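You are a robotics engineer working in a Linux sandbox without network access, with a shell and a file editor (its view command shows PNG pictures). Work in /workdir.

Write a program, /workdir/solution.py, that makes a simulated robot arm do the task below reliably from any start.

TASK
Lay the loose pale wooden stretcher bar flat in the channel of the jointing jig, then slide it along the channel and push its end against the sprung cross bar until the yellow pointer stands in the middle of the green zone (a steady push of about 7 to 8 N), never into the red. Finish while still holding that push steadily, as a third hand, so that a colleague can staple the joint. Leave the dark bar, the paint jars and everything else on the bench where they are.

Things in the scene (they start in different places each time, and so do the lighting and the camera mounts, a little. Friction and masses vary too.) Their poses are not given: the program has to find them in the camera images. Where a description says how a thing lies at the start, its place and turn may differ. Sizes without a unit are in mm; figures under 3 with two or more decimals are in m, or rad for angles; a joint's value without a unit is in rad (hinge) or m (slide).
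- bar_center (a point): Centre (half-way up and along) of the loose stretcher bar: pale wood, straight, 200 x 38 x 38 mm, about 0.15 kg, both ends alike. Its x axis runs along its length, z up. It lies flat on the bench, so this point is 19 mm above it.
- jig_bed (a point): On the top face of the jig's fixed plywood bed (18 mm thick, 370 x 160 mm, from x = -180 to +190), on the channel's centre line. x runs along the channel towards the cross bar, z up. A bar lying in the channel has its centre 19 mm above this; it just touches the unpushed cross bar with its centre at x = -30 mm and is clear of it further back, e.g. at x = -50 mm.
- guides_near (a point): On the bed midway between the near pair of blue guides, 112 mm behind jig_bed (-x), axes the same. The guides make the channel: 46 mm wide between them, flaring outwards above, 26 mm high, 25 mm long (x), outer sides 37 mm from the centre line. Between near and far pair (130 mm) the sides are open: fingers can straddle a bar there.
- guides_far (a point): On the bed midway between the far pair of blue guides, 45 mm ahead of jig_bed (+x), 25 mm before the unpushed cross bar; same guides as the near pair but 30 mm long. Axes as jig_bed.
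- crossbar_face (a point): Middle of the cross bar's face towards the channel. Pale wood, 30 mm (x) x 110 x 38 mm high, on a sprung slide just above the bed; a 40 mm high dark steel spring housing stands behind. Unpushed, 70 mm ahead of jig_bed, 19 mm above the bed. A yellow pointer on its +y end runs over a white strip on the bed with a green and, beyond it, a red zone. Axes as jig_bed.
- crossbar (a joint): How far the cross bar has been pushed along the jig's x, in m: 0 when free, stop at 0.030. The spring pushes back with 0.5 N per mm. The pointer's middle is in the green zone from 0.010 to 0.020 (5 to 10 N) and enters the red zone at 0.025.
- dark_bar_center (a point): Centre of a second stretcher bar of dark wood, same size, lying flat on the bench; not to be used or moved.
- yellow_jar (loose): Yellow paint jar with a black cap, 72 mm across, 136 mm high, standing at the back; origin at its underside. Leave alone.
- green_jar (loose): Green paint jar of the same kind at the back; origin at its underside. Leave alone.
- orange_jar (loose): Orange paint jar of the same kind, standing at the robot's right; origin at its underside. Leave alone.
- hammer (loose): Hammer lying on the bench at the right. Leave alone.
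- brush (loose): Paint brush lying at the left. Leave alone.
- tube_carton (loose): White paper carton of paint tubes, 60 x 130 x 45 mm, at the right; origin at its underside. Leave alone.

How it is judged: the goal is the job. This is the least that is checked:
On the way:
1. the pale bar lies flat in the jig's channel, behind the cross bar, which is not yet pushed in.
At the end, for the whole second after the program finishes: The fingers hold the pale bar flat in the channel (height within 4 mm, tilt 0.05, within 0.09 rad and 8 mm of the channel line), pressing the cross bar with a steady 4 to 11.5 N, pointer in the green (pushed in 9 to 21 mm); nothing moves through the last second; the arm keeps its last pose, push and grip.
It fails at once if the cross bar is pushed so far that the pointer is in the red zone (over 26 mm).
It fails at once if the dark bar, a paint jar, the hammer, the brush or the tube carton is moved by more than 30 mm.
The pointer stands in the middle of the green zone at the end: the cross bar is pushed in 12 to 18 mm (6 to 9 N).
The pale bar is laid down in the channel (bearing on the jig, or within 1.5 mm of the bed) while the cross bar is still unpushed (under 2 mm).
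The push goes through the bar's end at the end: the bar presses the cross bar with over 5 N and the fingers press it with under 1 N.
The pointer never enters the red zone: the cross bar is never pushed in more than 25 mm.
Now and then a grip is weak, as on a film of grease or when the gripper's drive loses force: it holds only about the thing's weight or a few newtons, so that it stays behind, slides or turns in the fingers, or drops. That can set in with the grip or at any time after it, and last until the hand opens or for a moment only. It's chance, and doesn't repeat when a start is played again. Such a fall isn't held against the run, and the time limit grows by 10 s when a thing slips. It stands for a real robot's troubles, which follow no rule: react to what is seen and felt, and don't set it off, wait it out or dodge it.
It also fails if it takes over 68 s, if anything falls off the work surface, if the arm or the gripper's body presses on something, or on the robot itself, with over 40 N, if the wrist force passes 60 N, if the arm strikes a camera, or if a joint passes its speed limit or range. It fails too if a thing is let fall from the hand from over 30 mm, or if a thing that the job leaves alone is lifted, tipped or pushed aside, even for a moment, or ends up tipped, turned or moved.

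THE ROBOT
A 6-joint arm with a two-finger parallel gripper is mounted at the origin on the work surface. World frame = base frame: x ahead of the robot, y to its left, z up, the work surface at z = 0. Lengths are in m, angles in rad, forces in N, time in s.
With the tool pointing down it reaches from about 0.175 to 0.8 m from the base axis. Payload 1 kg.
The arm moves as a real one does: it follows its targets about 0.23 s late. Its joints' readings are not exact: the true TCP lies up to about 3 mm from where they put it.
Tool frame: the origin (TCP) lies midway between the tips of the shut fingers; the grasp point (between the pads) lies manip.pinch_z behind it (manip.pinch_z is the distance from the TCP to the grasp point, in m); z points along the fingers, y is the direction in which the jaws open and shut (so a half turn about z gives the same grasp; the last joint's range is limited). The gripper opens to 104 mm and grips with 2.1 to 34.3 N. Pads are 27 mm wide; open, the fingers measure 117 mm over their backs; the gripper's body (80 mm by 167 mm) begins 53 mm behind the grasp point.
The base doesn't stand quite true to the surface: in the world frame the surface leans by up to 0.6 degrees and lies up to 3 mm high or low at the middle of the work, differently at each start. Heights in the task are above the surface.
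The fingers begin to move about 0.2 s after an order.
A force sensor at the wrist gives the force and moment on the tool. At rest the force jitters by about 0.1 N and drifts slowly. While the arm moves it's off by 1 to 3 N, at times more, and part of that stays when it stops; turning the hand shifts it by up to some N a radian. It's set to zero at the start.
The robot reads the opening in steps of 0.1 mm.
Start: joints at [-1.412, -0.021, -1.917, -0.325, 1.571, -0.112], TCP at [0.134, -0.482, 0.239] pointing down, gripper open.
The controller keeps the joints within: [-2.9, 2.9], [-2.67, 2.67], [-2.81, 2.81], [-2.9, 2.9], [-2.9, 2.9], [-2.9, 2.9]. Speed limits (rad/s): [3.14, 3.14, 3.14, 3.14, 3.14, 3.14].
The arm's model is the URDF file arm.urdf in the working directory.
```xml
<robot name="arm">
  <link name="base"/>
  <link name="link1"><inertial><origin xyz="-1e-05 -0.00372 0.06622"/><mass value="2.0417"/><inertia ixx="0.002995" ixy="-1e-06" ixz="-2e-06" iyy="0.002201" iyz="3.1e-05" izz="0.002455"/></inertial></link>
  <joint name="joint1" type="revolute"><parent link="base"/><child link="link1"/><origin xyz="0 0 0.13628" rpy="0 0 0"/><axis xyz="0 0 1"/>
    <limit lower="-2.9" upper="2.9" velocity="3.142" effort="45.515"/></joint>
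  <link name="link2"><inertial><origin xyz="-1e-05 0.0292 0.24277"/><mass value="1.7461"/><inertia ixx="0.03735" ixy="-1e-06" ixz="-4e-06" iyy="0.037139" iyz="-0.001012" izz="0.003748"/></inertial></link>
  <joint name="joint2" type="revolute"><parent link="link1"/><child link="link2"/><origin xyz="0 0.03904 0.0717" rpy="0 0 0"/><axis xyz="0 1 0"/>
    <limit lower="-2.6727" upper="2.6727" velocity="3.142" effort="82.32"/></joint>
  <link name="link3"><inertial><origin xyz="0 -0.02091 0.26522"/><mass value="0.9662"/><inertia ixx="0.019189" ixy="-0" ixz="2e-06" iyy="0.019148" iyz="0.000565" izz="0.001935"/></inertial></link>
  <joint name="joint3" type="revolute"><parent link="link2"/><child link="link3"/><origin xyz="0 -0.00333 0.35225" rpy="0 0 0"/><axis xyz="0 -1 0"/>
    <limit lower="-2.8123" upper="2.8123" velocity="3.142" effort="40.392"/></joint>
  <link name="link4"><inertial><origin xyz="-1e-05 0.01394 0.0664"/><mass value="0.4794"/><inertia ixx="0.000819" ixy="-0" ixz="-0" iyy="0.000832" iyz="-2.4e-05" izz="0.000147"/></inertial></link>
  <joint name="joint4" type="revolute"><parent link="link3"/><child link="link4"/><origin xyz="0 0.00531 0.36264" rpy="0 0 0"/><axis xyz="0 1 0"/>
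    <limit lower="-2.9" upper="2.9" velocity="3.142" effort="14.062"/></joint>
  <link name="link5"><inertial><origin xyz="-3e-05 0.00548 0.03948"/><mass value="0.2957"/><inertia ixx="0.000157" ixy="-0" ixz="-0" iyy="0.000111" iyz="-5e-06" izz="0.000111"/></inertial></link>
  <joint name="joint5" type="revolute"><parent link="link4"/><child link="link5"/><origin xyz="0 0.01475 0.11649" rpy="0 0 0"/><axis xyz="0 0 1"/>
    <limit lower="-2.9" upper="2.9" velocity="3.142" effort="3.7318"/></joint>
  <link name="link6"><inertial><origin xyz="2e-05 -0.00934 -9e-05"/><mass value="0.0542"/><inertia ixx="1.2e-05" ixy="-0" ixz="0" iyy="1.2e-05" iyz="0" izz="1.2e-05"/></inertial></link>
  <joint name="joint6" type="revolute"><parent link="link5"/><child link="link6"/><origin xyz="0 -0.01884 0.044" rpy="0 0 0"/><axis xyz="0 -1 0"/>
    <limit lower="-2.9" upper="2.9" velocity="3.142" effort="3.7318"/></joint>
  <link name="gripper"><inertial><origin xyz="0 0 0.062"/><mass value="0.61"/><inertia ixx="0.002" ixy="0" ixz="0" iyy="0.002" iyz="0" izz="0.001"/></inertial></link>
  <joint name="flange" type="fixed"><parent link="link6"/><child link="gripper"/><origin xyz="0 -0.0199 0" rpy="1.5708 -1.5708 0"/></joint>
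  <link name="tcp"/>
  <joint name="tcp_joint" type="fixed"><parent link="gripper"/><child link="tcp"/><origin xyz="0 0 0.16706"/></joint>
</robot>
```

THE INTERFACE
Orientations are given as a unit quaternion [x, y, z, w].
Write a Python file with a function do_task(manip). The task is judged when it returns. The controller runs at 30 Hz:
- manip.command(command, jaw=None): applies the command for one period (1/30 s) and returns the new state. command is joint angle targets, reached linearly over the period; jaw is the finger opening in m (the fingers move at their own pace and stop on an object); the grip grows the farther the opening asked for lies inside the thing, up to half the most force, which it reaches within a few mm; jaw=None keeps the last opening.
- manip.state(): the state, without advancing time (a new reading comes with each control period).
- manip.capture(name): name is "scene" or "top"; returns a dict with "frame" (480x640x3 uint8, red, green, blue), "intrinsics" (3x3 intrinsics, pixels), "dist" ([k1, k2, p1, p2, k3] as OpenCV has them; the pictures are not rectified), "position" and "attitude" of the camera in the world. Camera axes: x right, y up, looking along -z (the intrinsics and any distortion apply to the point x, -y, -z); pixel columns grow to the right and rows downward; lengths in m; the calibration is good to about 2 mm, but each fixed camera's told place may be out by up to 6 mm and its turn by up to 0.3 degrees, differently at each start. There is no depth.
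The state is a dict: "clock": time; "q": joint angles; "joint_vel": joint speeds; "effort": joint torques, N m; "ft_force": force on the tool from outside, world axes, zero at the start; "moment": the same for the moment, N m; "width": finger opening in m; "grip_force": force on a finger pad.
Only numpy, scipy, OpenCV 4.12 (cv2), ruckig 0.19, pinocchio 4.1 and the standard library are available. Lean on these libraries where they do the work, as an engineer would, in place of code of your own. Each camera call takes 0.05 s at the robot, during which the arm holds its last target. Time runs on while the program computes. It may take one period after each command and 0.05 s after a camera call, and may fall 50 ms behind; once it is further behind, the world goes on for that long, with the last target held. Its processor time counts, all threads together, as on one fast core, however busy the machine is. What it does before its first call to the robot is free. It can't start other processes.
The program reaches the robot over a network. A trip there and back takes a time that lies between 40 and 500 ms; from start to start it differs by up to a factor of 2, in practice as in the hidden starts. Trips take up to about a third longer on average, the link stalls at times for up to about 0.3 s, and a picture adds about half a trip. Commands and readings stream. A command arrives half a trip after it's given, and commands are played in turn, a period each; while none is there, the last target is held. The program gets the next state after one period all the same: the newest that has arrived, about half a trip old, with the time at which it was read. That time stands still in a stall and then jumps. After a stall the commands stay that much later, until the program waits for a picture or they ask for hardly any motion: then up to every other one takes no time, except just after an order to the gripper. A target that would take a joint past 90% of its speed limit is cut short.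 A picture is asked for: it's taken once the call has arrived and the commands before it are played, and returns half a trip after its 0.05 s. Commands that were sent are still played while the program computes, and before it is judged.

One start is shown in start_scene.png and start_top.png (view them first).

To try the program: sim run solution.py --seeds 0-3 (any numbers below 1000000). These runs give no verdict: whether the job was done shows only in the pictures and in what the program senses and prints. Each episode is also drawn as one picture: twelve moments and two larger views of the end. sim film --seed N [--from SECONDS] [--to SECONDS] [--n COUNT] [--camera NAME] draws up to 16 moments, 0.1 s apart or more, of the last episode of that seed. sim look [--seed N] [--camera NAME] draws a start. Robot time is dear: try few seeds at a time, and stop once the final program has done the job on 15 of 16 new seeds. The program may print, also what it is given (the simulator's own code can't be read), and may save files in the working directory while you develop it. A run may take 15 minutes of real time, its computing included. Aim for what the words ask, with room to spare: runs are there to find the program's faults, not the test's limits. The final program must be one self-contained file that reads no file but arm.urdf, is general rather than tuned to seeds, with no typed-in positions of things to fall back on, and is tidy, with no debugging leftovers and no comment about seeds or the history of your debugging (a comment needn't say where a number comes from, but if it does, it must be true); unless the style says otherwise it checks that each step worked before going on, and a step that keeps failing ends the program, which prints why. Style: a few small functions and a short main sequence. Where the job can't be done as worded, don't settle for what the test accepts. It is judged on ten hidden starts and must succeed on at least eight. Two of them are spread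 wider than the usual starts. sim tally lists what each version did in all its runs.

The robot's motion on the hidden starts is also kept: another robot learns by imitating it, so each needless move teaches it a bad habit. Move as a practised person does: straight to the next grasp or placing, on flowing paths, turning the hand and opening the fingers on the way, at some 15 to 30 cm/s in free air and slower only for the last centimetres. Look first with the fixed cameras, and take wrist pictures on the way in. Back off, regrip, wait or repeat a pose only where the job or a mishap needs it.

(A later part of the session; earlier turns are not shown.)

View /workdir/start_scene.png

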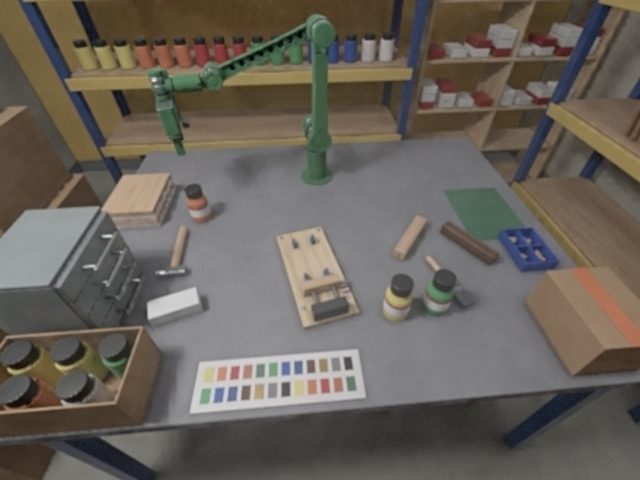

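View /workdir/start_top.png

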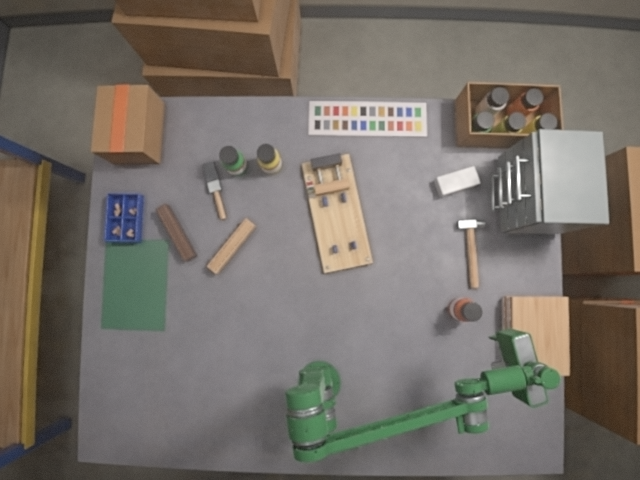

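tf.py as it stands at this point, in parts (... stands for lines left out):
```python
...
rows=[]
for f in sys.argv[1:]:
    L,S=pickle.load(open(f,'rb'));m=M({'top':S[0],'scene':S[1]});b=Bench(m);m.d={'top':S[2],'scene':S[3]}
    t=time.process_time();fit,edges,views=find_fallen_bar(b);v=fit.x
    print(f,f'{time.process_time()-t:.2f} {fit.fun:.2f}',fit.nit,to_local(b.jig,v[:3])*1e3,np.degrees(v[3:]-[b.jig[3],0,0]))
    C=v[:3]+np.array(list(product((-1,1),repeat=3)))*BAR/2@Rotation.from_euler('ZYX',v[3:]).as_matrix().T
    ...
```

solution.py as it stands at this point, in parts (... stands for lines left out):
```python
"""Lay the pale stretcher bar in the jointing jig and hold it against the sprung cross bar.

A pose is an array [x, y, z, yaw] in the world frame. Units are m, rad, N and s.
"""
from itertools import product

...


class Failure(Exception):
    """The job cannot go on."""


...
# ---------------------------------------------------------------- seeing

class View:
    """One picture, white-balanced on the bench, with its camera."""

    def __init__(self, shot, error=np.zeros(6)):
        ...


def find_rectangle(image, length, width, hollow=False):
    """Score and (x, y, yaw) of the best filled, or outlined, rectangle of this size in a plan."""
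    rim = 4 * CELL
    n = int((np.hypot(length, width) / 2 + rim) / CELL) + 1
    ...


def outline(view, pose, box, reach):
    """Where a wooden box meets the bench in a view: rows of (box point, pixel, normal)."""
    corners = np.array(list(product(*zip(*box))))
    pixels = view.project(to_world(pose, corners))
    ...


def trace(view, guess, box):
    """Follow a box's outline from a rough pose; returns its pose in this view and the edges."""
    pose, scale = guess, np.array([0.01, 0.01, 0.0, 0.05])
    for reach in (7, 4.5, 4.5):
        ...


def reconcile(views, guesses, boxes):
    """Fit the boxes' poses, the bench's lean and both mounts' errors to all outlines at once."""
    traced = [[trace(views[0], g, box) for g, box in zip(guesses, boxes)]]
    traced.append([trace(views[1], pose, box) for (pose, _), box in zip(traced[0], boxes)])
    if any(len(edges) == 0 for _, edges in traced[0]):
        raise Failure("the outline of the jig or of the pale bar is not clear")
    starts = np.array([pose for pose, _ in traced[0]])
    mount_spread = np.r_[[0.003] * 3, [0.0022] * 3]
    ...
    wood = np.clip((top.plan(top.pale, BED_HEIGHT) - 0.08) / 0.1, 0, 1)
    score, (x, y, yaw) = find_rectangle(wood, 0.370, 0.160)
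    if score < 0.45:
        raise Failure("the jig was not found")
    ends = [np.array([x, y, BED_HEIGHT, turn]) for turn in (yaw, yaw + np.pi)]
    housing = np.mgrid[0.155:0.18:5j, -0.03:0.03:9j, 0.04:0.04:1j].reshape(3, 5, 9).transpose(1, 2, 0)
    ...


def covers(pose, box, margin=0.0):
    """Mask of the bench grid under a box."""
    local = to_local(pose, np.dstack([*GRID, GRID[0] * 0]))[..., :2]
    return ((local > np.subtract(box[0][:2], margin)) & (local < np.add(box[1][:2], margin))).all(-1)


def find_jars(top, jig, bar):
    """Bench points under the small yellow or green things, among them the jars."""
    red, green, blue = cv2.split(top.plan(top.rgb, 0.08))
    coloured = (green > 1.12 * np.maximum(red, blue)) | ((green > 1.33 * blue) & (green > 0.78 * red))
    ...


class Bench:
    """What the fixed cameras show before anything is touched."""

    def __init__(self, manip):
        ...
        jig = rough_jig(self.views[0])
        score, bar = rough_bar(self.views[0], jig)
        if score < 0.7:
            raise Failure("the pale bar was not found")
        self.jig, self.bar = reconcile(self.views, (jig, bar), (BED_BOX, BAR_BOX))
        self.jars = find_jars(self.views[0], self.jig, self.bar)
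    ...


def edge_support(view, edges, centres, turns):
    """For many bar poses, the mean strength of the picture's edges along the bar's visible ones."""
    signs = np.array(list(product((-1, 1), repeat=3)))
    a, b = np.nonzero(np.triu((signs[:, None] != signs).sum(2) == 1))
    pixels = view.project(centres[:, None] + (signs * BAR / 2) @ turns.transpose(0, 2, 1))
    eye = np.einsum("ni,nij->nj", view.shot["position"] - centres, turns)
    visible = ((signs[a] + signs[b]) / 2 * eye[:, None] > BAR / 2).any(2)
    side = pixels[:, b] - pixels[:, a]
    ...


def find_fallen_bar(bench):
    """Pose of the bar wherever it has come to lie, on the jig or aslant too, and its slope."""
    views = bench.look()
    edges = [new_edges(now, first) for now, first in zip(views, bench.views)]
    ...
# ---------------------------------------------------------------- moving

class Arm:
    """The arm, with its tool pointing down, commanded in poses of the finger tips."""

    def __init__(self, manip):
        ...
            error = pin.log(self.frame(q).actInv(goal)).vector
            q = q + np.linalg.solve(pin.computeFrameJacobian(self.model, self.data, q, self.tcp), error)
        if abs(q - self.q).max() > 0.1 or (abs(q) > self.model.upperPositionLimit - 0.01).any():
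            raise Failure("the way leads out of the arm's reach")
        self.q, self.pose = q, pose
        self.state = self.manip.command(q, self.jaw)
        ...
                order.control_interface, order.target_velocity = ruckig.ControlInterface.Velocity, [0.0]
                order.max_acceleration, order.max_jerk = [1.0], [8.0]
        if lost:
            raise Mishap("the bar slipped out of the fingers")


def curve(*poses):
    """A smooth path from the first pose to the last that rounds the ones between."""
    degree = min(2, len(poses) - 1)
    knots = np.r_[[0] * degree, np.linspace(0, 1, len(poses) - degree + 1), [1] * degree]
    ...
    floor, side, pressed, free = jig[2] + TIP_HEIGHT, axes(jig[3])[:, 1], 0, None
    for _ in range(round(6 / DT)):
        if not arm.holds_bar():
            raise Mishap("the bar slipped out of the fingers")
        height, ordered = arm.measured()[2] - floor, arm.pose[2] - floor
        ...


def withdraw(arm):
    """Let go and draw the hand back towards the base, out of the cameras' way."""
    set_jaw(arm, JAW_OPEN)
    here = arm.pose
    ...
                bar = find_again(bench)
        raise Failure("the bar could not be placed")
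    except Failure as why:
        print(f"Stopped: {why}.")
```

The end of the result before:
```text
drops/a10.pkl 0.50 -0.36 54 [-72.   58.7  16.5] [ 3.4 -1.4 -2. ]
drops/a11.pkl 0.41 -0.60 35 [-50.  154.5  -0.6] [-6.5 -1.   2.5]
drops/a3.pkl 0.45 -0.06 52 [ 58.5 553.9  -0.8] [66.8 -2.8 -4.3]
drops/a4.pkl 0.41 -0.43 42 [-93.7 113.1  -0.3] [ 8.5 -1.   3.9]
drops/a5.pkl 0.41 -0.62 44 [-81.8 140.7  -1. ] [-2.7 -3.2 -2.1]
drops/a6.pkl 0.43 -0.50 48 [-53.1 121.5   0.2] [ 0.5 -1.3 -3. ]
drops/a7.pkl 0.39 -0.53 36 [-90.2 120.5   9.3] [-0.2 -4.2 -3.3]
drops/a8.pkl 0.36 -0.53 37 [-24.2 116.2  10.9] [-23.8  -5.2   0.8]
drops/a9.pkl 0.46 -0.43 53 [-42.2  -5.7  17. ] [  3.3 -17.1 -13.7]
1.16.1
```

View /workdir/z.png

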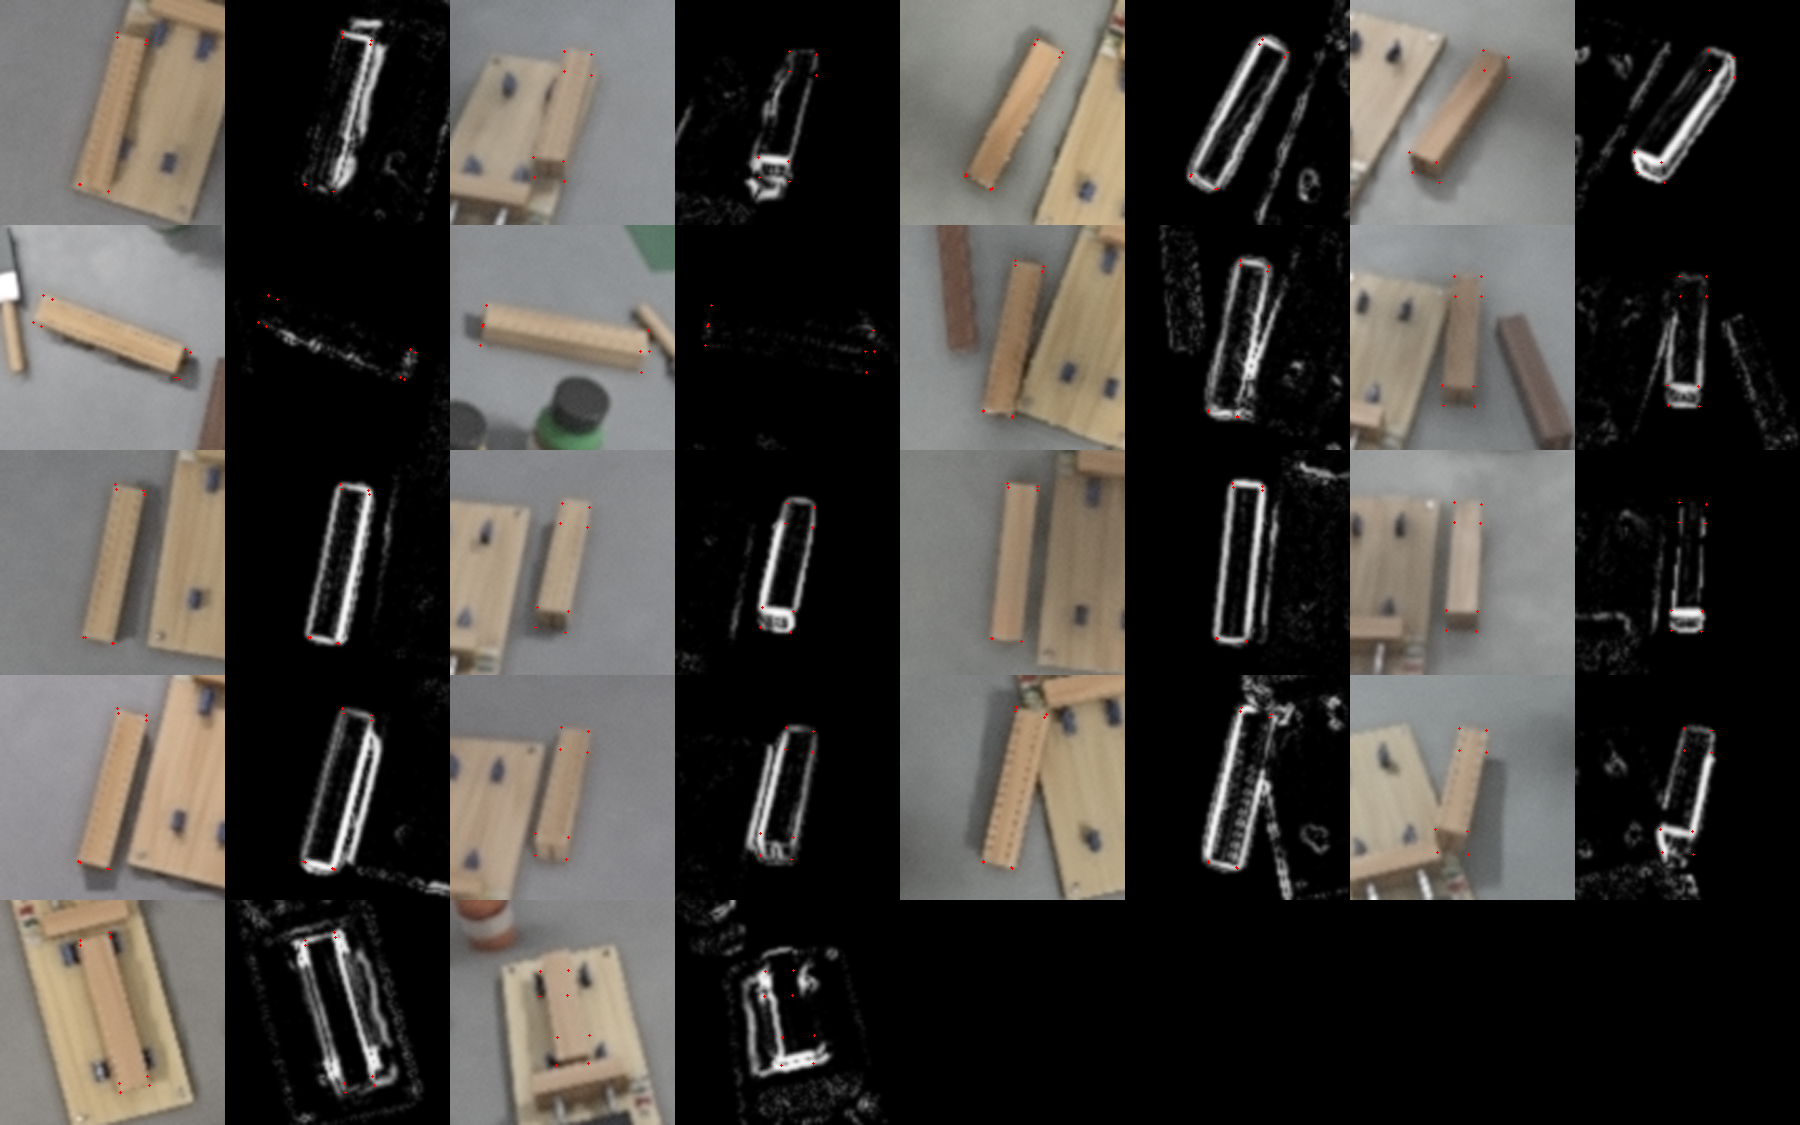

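```bash
cd /workdir; cat > solution.py <<'E'
"""Lay the pale stretcher bar in the jointing jig and hold it against the sprung cross bar.

A pose is an array [x, y, z, yaw] in the world frame. Units are m, rad, N and s.
"""
from itertools import product

import cv2
import numpy as np
import pinocchio as pin
import ruckig
from scipy.interpolate import BSpline
from scipy.ndimage import map_coordinates
from scipy.optimize import differential_evolution, least_squares
from scipy.spatial.transform import Rotation

cv2.setNumThreads(1)

# The things, each in its own frame.
BAR = np.array([0.200, 0.038, 0.038])
BAR_BOX = (-BAR / 2, BAR / 2)
BED_HEIGHT = 0.018
BED_BOX = ((-0.180, -0.080, -BED_HEIGHT), (0.190, 0.080, 0.0))
JIG_PARTS = (  # x from, x to, |y| from, |y| to, top
    (-0.180, 0.190, 0.0, 0.080, 0.0),           # bed
    (-0.125, -0.099, 0.023, 0.037, 0.026),      # near guides
    (0.030, 0.060, 0.023, 0.037, 0.026),        # far guides
    (0.070, 0.190, 0.0, 0.055, 0.040))          # cross bar, slide and housing
JAR_HEIGHT = 0.136
LAY_X, TOUCH_X = -0.050, -0.030     # the bar's centre when laid down, and at the cross bar
SPRING = 500.0                      # N/m
DEPTH = 0.015                       # middle of the green zone

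# The robot.
CAMERAS = ("top", "scene")
DT = 1 / 30
SPEED = 0.28
JAW_OPEN, JAW_SHUT = 0.064, 0.025
FIRM_GRIP = 12.0
TIP_HEIGHT = 0.012                  # finger tips above the underside of the held bar
WRIST_LEVER = 0.18                  # force sensor to held bar
GIVE_BACK, GIVE_DOWN = 0.36e-3, 0.2e-3      # how far the hand yields per N of push
UP = np.array([0.0, 0.0, 1.0, 0.0])
TRIES = 4

# The part of the bench that is searched, as a grid of points.
CELL = 0.004
GRID = np.dstack([*np.mgrid[0.10:0.88:CELL, -0.60:0.70:CELL]]) @ np.eye(2, 3)


class Lost(Exception):
    """The bar has to be looked for and picked up anew."""


class Slipped(Exception):
    """The bar lies in the channel but needs a new grip."""


class Failure(Exception):
    """The job cannot go on."""


# ---------------------------------------------------------------- geometry

def axes(yaw):
    c, s = np.cos(yaw), np.sin(yaw)
    return np.array([[c, -s, 0.0], [s, c, 0.0], [0.0, 0.0, 1.0]])


def to_world(pose, points):
    return np.asarray(points) @ axes(pose[3]).T + pose[:3]


def to_local(pose, points):
    return (np.asarray(points) - pose[:3]) @ axes(pose[3])


def shifted(pose, x=0.0, z=0.0):
    return np.r_[to_world(pose, [x, 0.0, z]), pose[3]]


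def at_height(pose, z):
    return np.r_[pose[:2], z, pose[3]]


def corners(box):
    return np.array(list(product(*zip(*box))))


def covers(pose, box, margin=0.0):
    """Mask of the bench grid under a box."""
    local = to_local(pose, GRID)[..., :2]
    return ((local > np.subtract(box[0][:2], margin)) & (local < np.add(box[1][:2], margin))).all(-1)


def ground(jig, points):
    """Height of the bench or the jig under world points."""
    local = to_local(jig, points)
    x, y = local[..., 0], abs(local[..., 1])
    height = np.full_like(x, -BED_HEIGHT)
    for x0, x1, y0, y1, top in JIG_PARTS:
        height[(x0 <= x) & (x <= x1) & (y0 <= y) & (y <= y1)] = top
    return jig[2] + height


def curve(*poses):
    """A smooth path from the first pose to the last that rounds the ones between."""
    degree = min(2, len(poses) - 1)
    knots = np.r_[[0] * degree, np.linspace(0, 1, len(poses) - degree + 1), [1] * degree]
    return BSpline(knots, np.array(poses), degree)(np.linspace(0, 1, 300))


# ---------------------------------------------------------------- seeing

class View:
    """One picture, white-balanced on the bench, with its camera."""

    def __init__(self, shot, error=np.zeros(6)):
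        self.shot, self.error = shot, error
        rgb = shot["frame"].astype(np.float32)
        self.rgb = rgb / np.median(self.sample(rgb, GRID[::4, ::4]), axis=(0, 1))
        red, green, blue = cv2.split(self.rgb)
        self.hue = (red - blue) / (red + blue + 0.1)    # high on any wood, in light or shade
        self.pale = (red + green) / 2 - blue            # high on pale wood

    def project(self, points, error=None):
        """Pixels of world points; error is the shift and turn of the camera's mount."""
        error = self.error if error is None else error
        turn = Rotation.from_rotvec(error[3:]) * Rotation.from_quat(self.shot["attitude"])
        local = (points - self.shot["position"] - error[:3]) @ turn.as_matrix() * [1, -1, -1]
        pixels, _ = cv2.projectPoints(local.reshape(-1, 3), np.zeros(3), np.zeros(3),
                                      self.shot["intrinsics"], self.shot["dist"])
        return pixels.reshape(*local.shape[:-1], 2)

    def sample(self, image, points):
        return cv2.remap(image, self.project(points).astype(np.float32), None, cv2.INTER_LINEAR)

    def plan(self, image, z):
        """The image on the bench grid, true for things at height z."""
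        return self.sample(image, GRID + [0, 0, z])

    def pale_wood(self, jig):
        """Mask (0..1) of what is about as pale as the jig's bed."""
        bed = np.median(self.sample(self.pale, GRID[None, covers(jig, BED_BOX)] + [0, 0, BED_HEIGHT]))
        return np.clip((self.pale / bed - 0.45) / 0.3, 0, 1)


def find_rectangle(plan, length, width, hollow=False):
    """Score and (x, y, yaw) of the best filled, or outlined, rectangle of this size in a plan."""
    rim = 4 * CELL
    n = int((np.hypot(length, width) / 2 + rim) / CELL) + 1
    x, y = np.mgrid[-n:n + 1, -n:n + 1] * CELL
    found = []
    for yaw in np.radians(np.arange(-90, 90, 5)):
        c, s = np.cos(yaw), np.sin(yaw)
        out = np.maximum(abs(x * c + y * s) - length / 2, abs(y * c - x * s) - width / 2)
        inside, border, around = out < 0, abs(out) < 1.5 * CELL, (out > CELL) & (out < rim)
        kernel = border / border.sum() if hollow else inside / inside.sum() - around / around.sum()
        score = cv2.filter2D(plan, -1, np.float32(kernel), borderType=cv2.BORDER_CONSTANT)
        best = np.unravel_index(score.argmax(), score.shape)
        found.append((score[best], (*GRID[best][:2], yaw)))
    return max(found)


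def rough_jig(top):
    wood = np.clip((top.plan(top.pale, BED_HEIGHT) - 0.08) / 0.1, 0, 1)
    score, (x, y, yaw) = find_rectangle(wood, 0.370, 0.160)
    if score < 0.45:
        raise Failure("the jig was not found")
    housing = np.dstack([*np.mgrid[0.155:0.18:5j, -0.03:0.03:9j], np.full((5, 9), 0.04)])
    either_way = [np.array([x, y, BED_HEIGHT, turn]) for turn in (yaw, yaw + np.pi)]
    return shifted(min(either_way, key=lambda p: top.sample(top.hue, to_world(p, housing)).mean()), -0.005)


def rough_bar(top, jig):
    score, (x, y, yaw) = find_rectangle(top.plan(top.pale_wood(jig), 0.03) * ~covers(jig, BED_BOX), *BAR[:2])
    if score < 0.6:
        raise Failure("the pale bar was not found")
    return np.array([x, y, BAR[2] / 2, yaw])


def outline(view, pose, box, reach):
    """Where a wooden box meets the bench in a view: rows of (box point, pixel, normal)."""
    points = corners(box)
    pixels = view.project(to_world(pose, points))
    hull = cv2.convexHull(pixels.astype(np.float32), returnPoints=False).ravel()
    steps = np.arange(-reach, reach + 0.01, 0.25)
    rows = [np.zeros((0, 7))]
    for a, b in zip(hull, np.roll(hull, -1)):
        side = pixels[b] - pixels[a]
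        length = np.linalg.norm(side)
        if length < 6:
            continue
        t = np.arange(2.5, length - 2, 1.5)[:, None] / length
        normal = np.array([side[1], -side[0]]) / length
        on_side = pixels[a] + t * side
        across = on_side[:, None] + steps[:, None] * normal
        hue = map_coordinates(view.hue, [across[..., 1], across[..., 0]], order=1)
        inner, outer = hue[:, :4].mean(1), hue[:, -4:].mean(1)
        share = np.clip((hue - outer[:, None]) / np.maximum(inner - outer, 0.01)[:, None], 0, 1)
        edge = on_side + (share.mean(1, keepdims=True) - 0.5) * (2 * reach + 0.25) * normal
        clean = (inner > 0.06) & (inner < 0.25) & (abs(outer) < 0.03)
        rows.append(np.c_[points[a] + t * (points[b] - points[a]), edge, np.tile(normal, (len(t), 1))][clean])
    return np.vstack(rows)


def misfit(view, pose, edges, error=None):
    pixels = view.project(to_world(pose, edges[:, :3]), error)
    return ((pixels - edges[:, 3:5]) * edges[:, 5:]).sum(1)


def trace(view, guess, box):
    """Follow a box's outline from a rough pose; returns its pose in this view and the edges."""
    pose, scale = guess, np.array([0.01, 0.01, 0.0, 0.05])
    for reach in (7, 4.5, 4.5):
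        edges = outline(view, pose, box, reach)
        if len(edges) < 20:
            return guess, edges[:0]
        fit = least_squares(lambda v: np.r_[misfit(view, guess + v * scale, edges), 0.3 * v],
                            np.zeros(4), loss="soft_l1", f_scale=0.5, ftol=1e-3)
        pose = guess + fit.x * scale
    return pose, edges[abs(fit.fun[:-4] - np.median(fit.fun)) < 0.7]


def reconcile(views, guesses, boxes):
    """Fit the boxes' poses, the bench's lean and both mounts' errors to all outlines at once."""
    in_top = [trace(views[0], guess, box) for guess, box in zip(guesses, boxes)]
    if any(len(edges) == 0 for _, edges in in_top):
        raise Failure("the outline of the jig or of the pale bar is not clear")
    starts = np.array([pose for pose, _ in in_top])
    in_scene = [trace(views[1], pose, box) for pose, box in zip(starts, boxes)]

    def unpack(v):
        """v holds each unknown in units of its likely spread."""
        errors = v[:12].reshape(2, 6) * np.repeat([0.003, 0.0022], 3)
        blurs, height, lean = v[12:14], v[14] * 0.0017, v[15:17] * 0.005
        poses = starts + np.insert(v[17:].reshape(-1, 3) * [0.03, 0.03, 0.1], 2, 0.0, axis=1)
        poses[:, 2] += height + (starts - starts.mean(0))[:, :2] @ lean
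        return errors, blurs, poses

    def residuals(v):
        errors, blurs, poses = unpack(v)
        return np.concatenate([v] + [
            (misfit(view, pose, edges, error) + blur) / 1.2
            for view, error, blur, seen in zip(views, errors, blurs, (in_top, in_scene))
            for pose, (_, edges) in zip(poses, seen) if len(edges)])

    errors, _, poses = unpack(least_squares(residuals, np.zeros(17 + 3 * len(boxes)), ftol=1e-4).x)
    for view, error in zip(views, errors):
        view.error = error
    return poses


def find_jars(top, jig, bar):
    """Bench points under the small yellow or green things, among them the jars."""
    red, green, blue = cv2.split(top.plan(top.rgb, 0.08))
    coloured = (green > 1.12 * np.maximum(red, blue)) | ((green > 1.33 * blue) & (green > 0.78 * red))
    coloured &= ~covers(jig, BED_BOX, 0.01) & ~covers(bar, BAR_BOX, 0.015)
    _, labels, stats, _ = cv2.connectedComponentsWithStats(coloured.astype(np.uint8))
    small = (stats[:, 2:4].max(1) * CELL < 0.18) & (stats[:, 4] > 25)
    return GRID[small[labels]]


class Bench:
    """What the fixed cameras show before anything is touched."""

    def __init__(self, manip):
        self.manip = manip
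        self.views = [View(shot) for shot in [manip.capture(name) for name in CAMERAS]]
        jig = rough_jig(self.views[0])
        bar = rough_bar(self.views[0], jig)
        self.jig, self.bar = reconcile(self.views, (jig, bar), (BED_BOX, BAR_BOX))
        self.jars = find_jars(self.views[0], self.jig, self.bar)

    def look(self):
        """New views, each paired with that camera's first."""
        shots = [self.manip.capture(name) for name in CAMERAS]
        return [(View(shot, first.error), first) for shot, first in zip(shots, self.views)]


def see_depth(bench):
    """How far the cross bar, and with it the pointer, is pushed in; None if it cannot be made out."""
    row = 0.0005
    x, y = np.mgrid[0.086:0.138:row, -0.05:0.05:0.001]      # the stroke of its upper rear edge
    strip = to_world(bench.jig, np.dstack([x, y, np.full_like(x, 0.039)]))

    def slope(view):
        return np.gradient(np.log(cv2.GaussianBlur(view.sample(view.rgb, strip), (0, 0), 1) + 0.05), axis=0)

    match = np.mean([cv2.matchTemplate(slope(now), slope(first)[8:44], cv2.TM_CCOEFF_NORMED)
                     for now, first in bench.look()], axis=0)
    return (match.argmax() - 8) * row if match.max() > 0.5 else None


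def new_edges(bench, now, first):
    """Strength (0..1), in 12 directions, of edges on pale wood that the bench without the bar lacks."""
    angles = np.arange(12) * np.pi / 12
    weights = np.float32([np.cos(angles) ** 2, np.sin(2 * angles), np.sin(angles) ** 2])

    def strength(view):
        dv, du = np.gradient(np.log(view.rgb + 0.1), axis=(0, 1))
        return np.sqrt(abs(np.dstack([(du * du).sum(2), (du * dv).sum(2), (dv * dv).sum(2)]) @ weights))

    old_place = first.project(to_world(bench.bar, corners((-BAR / 2 - 0.008, BAR / 2 + 0.008))))
    elsewhere = cv2.fillConvexPoly(np.ones_like(now.hue), cv2.convexHull(np.int32(old_place)), 0)
    fresh = np.maximum(strength(now) - strength(first) * elsewhere[..., None] - 0.02, 0)
    wood = cv2.dilate(now.pale_wood(bench.jig), np.ones((5, 5)))
    return cv2.GaussianBlur(np.tanh(fresh / 0.15) * wood[..., None], (0, 0), 0.7)


def edge_support(view, edges, centres, turns):
    """For many bar poses, the mean strength of the picture's edges along the bar's visible ones."""
    points = corners(BAR_BOX)
    a, b = np.nonzero(np.triu((points[:, None] != points).sum(2) == 1))
    pixels = view.project(centres[:, None] + points @ turns.transpose(0, 2, 1))
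    eye = np.einsum("ni,nij->nj", view.shot["position"] - centres, turns)
    visible = (np.sign(points[a] + points[b]) * eye[:, None] > BAR / 2).any(2)
    side = pixels[:, b] - pixels[:, a]
    on_side = pixels[:, a, None] + side[:, :, None] * np.linspace(0.05, 0.95, 10)[:, None]
    direction = np.round(np.arctan2(side[..., 0], -side[..., 1]) / np.pi * 12) % 12
    where = np.broadcast_arrays(on_side[..., 1], on_side[..., 0], direction[..., None])
    weight = visible * np.sqrt(np.linalg.norm(side, axis=2))
    return (map_coordinates(edges, where, order=1).mean(2) * weight).sum(1) / weight.sum(1)


def unrest(jig, centres, turns):
    """For many bar poses, how far the bar's halves sink into the ground or, less so, float above it."""
    underside = np.array(list(product(np.linspace(-0.098, 0.098, 20), (-0.015, 0.015), [-BAR[2] / 2])))
    points = centres[:, None] + underside @ turns.transpose(0, 2, 1)
    gaps = (points[..., 2] - ground(jig, points)).reshape(len(centres), 2, -1).min(2)
    return np.maximum(-gaps - 0.001, 0.3 * np.minimum(gaps, 0.015)).sum(1)


def find_fallen_bar(bench):
    """Pose of the bar wherever it has come to lie, on the jig or aslant too, and its slope."""
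    views = [(now, new_edges(bench, now, first)) for now, first in bench.look()]
    top, edges = views[0]
    _, (x, y, yaw) = find_rectangle(top.plan(edges.max(2), 0.045), *BAR[:2], hollow=True)

    def cost(v):
        centres, turns = v[:3].T, Rotation.from_euler("ZYX", v[3:].T).as_matrix()
        support = np.mean([edge_support(*view, centres, turns) for view in views], axis=0)
        return 15 * unrest(bench.jig, centres, turns) - support

    middle, spread = np.array([x, y, 0.042, yaw, 0, 0]), np.array([0.035, 0.035, 0.028, 0.15, 0.3, 0.6])
    fit = differential_evolution(cost, np.c_[middle - spread, middle + spread], popsize=25, maxiter=90,
                                 vectorized=True, updating="deferred", polish=False, rng=0)
    print("FIT", round(fit.fun, 2), to_local(bench.jig, fit.x[:3]).round(4), (fit.x[3:] - [bench.jig[3], 0, 0]).round(2))  # DEV
    bench.fit = fit, views  # DEV
    if fit.fun > -0.15:
        raise Failure("the pale bar was not found again")
    return fit.x[:4], -np.tan(fit.x[4])


# ---------------------------------------------------------------- moving

class Arm:
    """The arm, with its tool pointing down, commanded in poses of the finger tips."""

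    def __init__(self, manip):
        self.manip = manip
        self.model = pin.buildModelFromUrdf("arm.urdf")
        self.data, self.tcp = self.model.createData(), self.model.getFrameId("tcp")
        self.state = manip.state()
        self.q = np.array(self.state["q"])
        self.pose = self.measured()
        self.jaw = JAW_OPEN
        self.wrenches = []

    def frame(self, q):
        pin.framesForwardKinematics(self.model, self.data, np.asarray(q))
        return self.data.oMf[self.tcp]

    def measured(self):
        tool = self.frame(self.state["q"])
        return np.r_[tool.translation, np.arctan2(tool.rotation[1, 0], tool.rotation[0, 0])]

    def load(self, yaw, periods=3):
        """Recent force on the tool along a heading: ahead, to the left (by the quieter moment), up."""
        force, moment = np.median(self.wrenches[-periods:], axis=0) @ axes(yaw)
        return np.array([force[0], moment[0] / WRIST_LEVER, force[2]])

    def has_bar(self):
        return abs(self.state["width"] - BAR[1]) < 0.008

    def step(self, pose):
        goal = pin.SE3(axes(pose[3]) * [1, -1, -1], np.array(pose[:3]))
        q = self.q
        for _ in range(4):
            error = pin.log(self.frame(q).actInv(goal)).vector
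            q = q + np.linalg.solve(pin.computeFrameJacobian(self.model, self.data, q, self.tcp), error)
        if abs(q - self.q).max() > 0.1 or (abs(q) > self.model.upperPositionLimit - 0.01).any():
            raise Failure("the way leads out of the arm's reach")
        self.q, self.pose = q, pose
        self.state = self.manip.command(q, self.jaw)
        self.wrenches.append([self.state["ft_force"], self.state["moment"]])

    def wait(self, seconds, until=lambda: False):
        for _ in range(round(seconds / DT)):
            self.step(self.pose)
            if until():
                return True
        return False

    def follow(self, path, speed=SPEED, end_speed=0.0, stop=lambda: False):
        """Run along a path; returns False if stop() made it brake on the way."""
        along = np.r_[0, np.cumsum(np.linalg.norm(np.diff(path, axis=0) * [1, 1, 1, 0.18], axis=1))]
        timer, order, now = ruckig.Ruckig(1, DT), ruckig.InputParameter(1), ruckig.OutputParameter(1)
        order.target_position, order.target_velocity = [along[-1]], [end_speed]
        order.max_velocity, order.max_acceleration, order.max_jerk = [speed], [0.55], [2.5]
        result, stopped = ruckig.Result.Working, False
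        while result == ruckig.Result.Working:
            result = timer.update(order, now)
            now.pass_to_input(order)
            self.step(np.array([np.interp(now.new_position[0], along, c) for c in path.T]))
            if not stopped and stop():
                stopped = True
                order.control_interface, order.target_velocity = ruckig.ControlInterface.Velocity, [0.0]
                order.max_acceleration, order.max_jerk = [1.0], [8.0]
        return not stopped

    def grip(self):
        self.jaw = JAW_SHUT
        if not (self.wait(1.2, until=lambda: self.state["grip_force"] > FIRM_GRIP)
                and self.wait(0.5, until=self.has_bar)):
            raise Lost("the fingers got no firm grip on the bar")

    def release(self):
        self.jaw = JAW_OPEN
        if self.state["width"] > JAW_SHUT + 0.005:
            self.wait(1.2, until=lambda: self.state["width"] > BAR[1] + 0.012)


def hand_yaw(pose, *near):
    """Of the yaws that grip a bar alike and that the wrist allows, the one nearest those given."""
    bearing = np.arctan2(pose[1], pose[0])
    allowed = [yaw for yaw in pose[3] + np.pi * np.arange(-2, 3) if abs(bearing - yaw) < 2.6]
    return min(allowed, key=lambda yaw: sum(abs(yaw - other) for other in near))


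def clears_jars(path, jars):
    """Whether the carried bar keeps off the jars, or at least draws no nearer to them."""
    def gap(pose):
        return np.linalg.norm(np.maximum(abs(to_local(pose, jars)) - BAR / 2, 0)[:, :2], axis=1).min(initial=1)

    least = min(0.04, gap(path[0]) - 0.002)
    return all(gap(pose) > least for pose in path[::4] if pose[2] - TIP_HEIGHT < JAR_HEIGHT + 0.015)


def give_way(force):
    """Speed at which to move off a guide that presses sideways with this force."""
    return np.sign(force) * np.clip(abs(force) - 0.6, 0, 4) * 0.002


# ---------------------------------------------------------------- the job

def choose_grasp(jig, bar, slope):
    """Finger tip pose at the bar's middle, or as near it as the jig's parts leave room for."""
    fingers = np.array(list(product(np.linspace(-0.02, 0.02, 5), (-0.046, -0.035, -0.024, 0.024, 0.035, 0.046), [0])))
    options = []
    for x in (0.0, -0.01, 0.01, -0.02, 0.02):
        wanted = shifted(bar, x, slope * x - BAR[2] / 2 + TIP_HEIGHT)
        z = max(wanted[2], ground(jig, to_world(wanted, fingers)).max() + 0.006)
        options.append((z - wanted[2] + 0.2 * abs(x), at_height(wanted, z)))
    return min(options, key=lambda option: option[0])[1]


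def pick(arm, jig, bar, slope):
    """Grip the bar; returns where its centre is in the frame of the finger tips."""
    grasp, laid = choose_grasp(jig, bar, slope), hand_yaw(jig, 0.0)
    grasp[3] = hand_yaw(bar, arm.pose[3], laid, laid)
    arm.follow(curve(arm.pose, at_height(grasp, 0.19), grasp, grasp))
    arm.wait(0.1)
    arm.grip()
    return to_local(grasp, bar[:3])


def in_channel(jig, bar):
    x, y, z = to_local(jig, bar[:3])
    return -0.062 < x < -0.02 and abs(y) < 0.007 and z < 0.023 and abs(np.sin(bar[3] - jig[3])) < 0.07


def carry(arm, bench, held):
    """Arch over to the channel, no higher than the jars demand; returns the pose that lays the bar down."""
    start, laid = arm.pose, shifted(bench.jig, LAY_X, BAR[2] / 2)
    laid[3] = hand_yaw(laid, start[3])
    laid = shifted(laid, -held[0], -held[2])
    for z in laid[2] + np.array([0.08, 0.11, 0.14, 0.17]):
        path = curve(start, start, at_height(start, z), at_height(laid, z), laid + 0.04 * UP)
        if clears_jars(path, bench.jars):
            break
    if not arm.follow(path, end_speed=0.05, stop=lambda: not arm.has_bar()):
        raise Lost("the bar slipped out of the fingers")
    return laid


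def lay(arm, jig, laid):
    """Sink between the guides, giving way to them, until the bed bears the bar; then ease off."""
    left, free, pressed = np.r_[axes(jig[3])[:, 1], 0], arm.load(jig[3], 7), 0
    for _ in range(round(7 / DT)):
        height = arm.measured()[2] - laid[2]
        if height > 0.028:
            free = arm.load(jig[3], 7)
        _, sideways, support = arm.load(jig[3]) - free
        pressed = pressed + 1 if support > 6 else 0
        if not arm.has_bar():
            raise Lost("the bar slipped out of the fingers")
        if pressed > 1 / DT:
            raise Lost("the bar came to rest above the bed")
        if pressed > 2 and height < 0.007:
            arm.follow(curve(arm.pose, at_height(arm.pose, arm.measured()[2] + 0.0007)), speed=0.03)
            return free
        if height < -0.006:
            arm.follow(curve(arm.pose, at_height(arm.pose, laid[2])), speed=0.03)
            raise Slipped("the fingers slid down the bar")
        sink = np.interp(arm.pose[2] - laid[2], [0.003, 0.025], [0.008, 0.05]) * np.clip((7 - support) / 6, 0, 1)
        arm.step(arm.pose + (left * give_way(sideways) - UP * sink) * DT)
    raise Lost("the bar did not reach the bed")


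def spring_onset(travel, force):
    """The travel at which the spring set in: the knee of a level-then-rising line fitted to the force."""
    knees = np.arange(-0.003, max(travel) + 0.001, 0.0002)
    return knees[(force - SPRING * np.maximum(np.array(travel) - knees[:, None], 0)).var(axis=1).argmin()]


def push(arm, jig, free, gap):
    """Slide the bar over the gap to the cross bar and on by DEPTH; free is the load with nothing touching."""
    ahead, left = np.c_[axes(jig[3]).T[:2], [0, 0]]
    start = line = arm.pose
    travel, force = [-1.0] * 5, [0.0] * 5
    speed, sag, onset = 0.0, 0.0, np.inf
    while True:
        ordered, moved = (line - start) @ ahead, (arm.measured() - start) @ ahead
        resisting, sideways, _ = arm.load(jig[3]) - free
        if moved > 0.002 and len(travel) < 8 / DT:
            travel.append(moved)
            force.append(free[0] - arm.load(jig[3], 1)[0])
        knee = spring_onset(travel + [0.0], force + [0.0])
        if moved - knee > 0.006 and -resisting > 2.5:
            onset = min(onset, knee)
        if arm.state["grip_force"] < FIRM_GRIP or knee > onset + 0.004 or ordered > gap + DEPTH + 0.017:
            raise Slipped("the bar slides in the fingers")
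        if -resisting > 13:
            raise Lost("the bar jams in the channel")
        remaining = knee + DEPTH * (1 + SPRING * GIVE_BACK) - ordered
        if remaining < 0.0002:
            return
        speed = min(speed + 0.1 * DT, 0.022, 2.0 * remaining + 0.002)
        sag += 0.15 * (GIVE_DOWN * SPRING * np.clip(ordered - knee, 0, DEPTH) * (onset < np.inf) - sag)
        line = line + (ahead * speed + left * give_way(sideways) / 3) * DT
        arm.step(line + UP * sag)


def hold(arm, bench, free):
    """Check the pointer and the grip, and trim the push if need be; returns the depth."""
    ahead = np.r_[axes(bench.jig[3])[:, 0], 0]
    for _ in range(TRIES):
        arm.wait(0.4)
        seen = see_depth(bench)
        arm.wait(0.25)
        felt = (free - arm.load(bench.jig[3], 5))[0] / SPRING
        depth = felt if seen is None else seen
        print("HOLD", seen, round(felt, 4), (arm.load(bench.jig[3], 5) - free).round(1))  # DEV
        if arm.state["grip_force"] < FIRM_GRIP or min(depth, felt) < DEPTH - 0.006:
            raise Slipped("the push did not hold")
        if abs(DEPTH - depth) < 0.0018:
            return depth
        arm.follow(curve(arm.pose, arm.pose + ahead * (DEPTH - depth) * 1.1), speed=0.015)
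    raise Slipped("the pointer does not settle in the middle of the green")


def regrip(arm, jig, free):
    """Let the spring out and take the bar anew by its middle; returns the load with nothing touching."""
    ahead = np.r_[axes(jig[3])[:, 0], 0]
    if free is not None:
        depth = np.clip((free - arm.load(jig[3]))[0] / SPRING, 0, 0.02)
        arm.follow(curve(arm.pose, arm.pose - ahead * (depth + 0.005)), speed=0.05)
        arm.wait(0.15)
    arm.release()
    if free is not None:
        arm.follow(curve(arm.pose, arm.pose + ahead * (TOUCH_X - 0.005 - to_local(jig, arm.pose[:3])[0])), speed=0.08)
    arm.wait(0.2)
    free = arm.load(jig[3])
    arm.grip()
    return free


def withdraw(arm):
    """Let go and draw the hand back towards the base, out of the cameras' way."""
    arm.release()
    here = arm.pose
    back = np.r_[0.24 * here[:2] / np.linalg.norm(here[:2]), 0.19, here[3]]
    upwards = [here] if here[2] < 0.08 else []
    arm.follow(curve(here, *upwards, at_height(here, 0.18), back))
    arm.wait(0.1)


def place_and_push(arm, bench, bar, slope):
    """One go at the job from where the bar lies, with new grips in the channel as needed."""
    jig, free = bench.jig, None
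    held = pick(arm, jig, bar, slope)
    for attempt in range(TRIES):
        try:
            if attempt > 0:
                free = regrip(arm, jig, free)
            elif in_channel(jig, bar):
                free = arm.load(jig[3])
            else:
                free = lay(arm, jig, carry(arm, bench, held))
                print("REST", (to_local(jig, arm.pose[:3]) * 1e3).round(1))  # DEV
            push(arm, jig, free, gap=TOUCH_X - to_local(jig, arm.pose[:3])[0] + abs(held[0]))
            print("END", (to_local(jig, arm.pose[:3]) * 1e3).round(1))  # DEV
            return hold(arm, bench, free)
        except Slipped as why:
            print(f"New grip: {why}.")
    raise Failure("the bar keeps slipping in the fingers")


def do_task(manip):
    try:
        arm, bench = Arm(manip), Bench(manip)
        bar, slope = bench.bar, 0.0
        for _ in range(TRIES):
            try:
                depth = place_and_push(arm, bench, bar, slope)
                print(f"Holding: the cross bar is in by {depth * 1000:.1f} mm, {depth * SPRING:.1f} N.")
                return
            except Lost as why:
                print(f"Looking again: {why}.")
                withdraw(arm)
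                bar, slope = find_fallen_bar(bench)
        raise Failure("the bar could not be laid in the channel")
    except Failure as why:
        print(f"Stopped: {why}.")
E
sed -i 's/fit,edges,views=find_fallen_bar(b);v=fit.x/find_fallen_bar(b);fit,vs=b.fit;views,edges=zip(*vs);v=fit.x/' tf.py
OMP_NUM_THREADS=1 OPENBLAS_NUM_THREADS=1 python3 tf.py drops/a*.pkl | grep -v FIT
```

View /workdir/z.png

```text
drops/a10.pkl 0.51 -0.35 47 [-72.2  58.6  19.1] [ 3.5 -0.  -3. ]
drops/a11.pkl 0.45 -0.61 31 [-50.1 154.5   1.2] [-6.4 -0.2  2.5]
drops/a3.pkl 0.45 -0.57 32 [ 60.9 553.    1. ] [67.1  0.1 -2.9]
drops/a4.pkl 0.54 -0.42 38 [-93.2 113.2   1.2] [ 8.9 -0.2  2.8]
drops/a5.pkl 0.45 -0.60 32 [-82.  140.9   1.1] [-3.  -0.1 -2.6]
drops/a6.pkl 0.46 -0.63 34 [-53.6 121.6   1. ] [ 0.4  0.1 -2.5]
drops/a7.pkl 0.49 -0.53 42 [-90.6 120.    1.7] [-0.9 -0.3 -3.2]
drops/a8.pkl 0.42 -0.54 36 [-23.  116.   11.7] [-23.9  -6.6   0.8]
drops/a9.pkl 0.46 -0.43 42 [-44.5  -2.6  20.2] [-0.5  0.1 -7.2]
```

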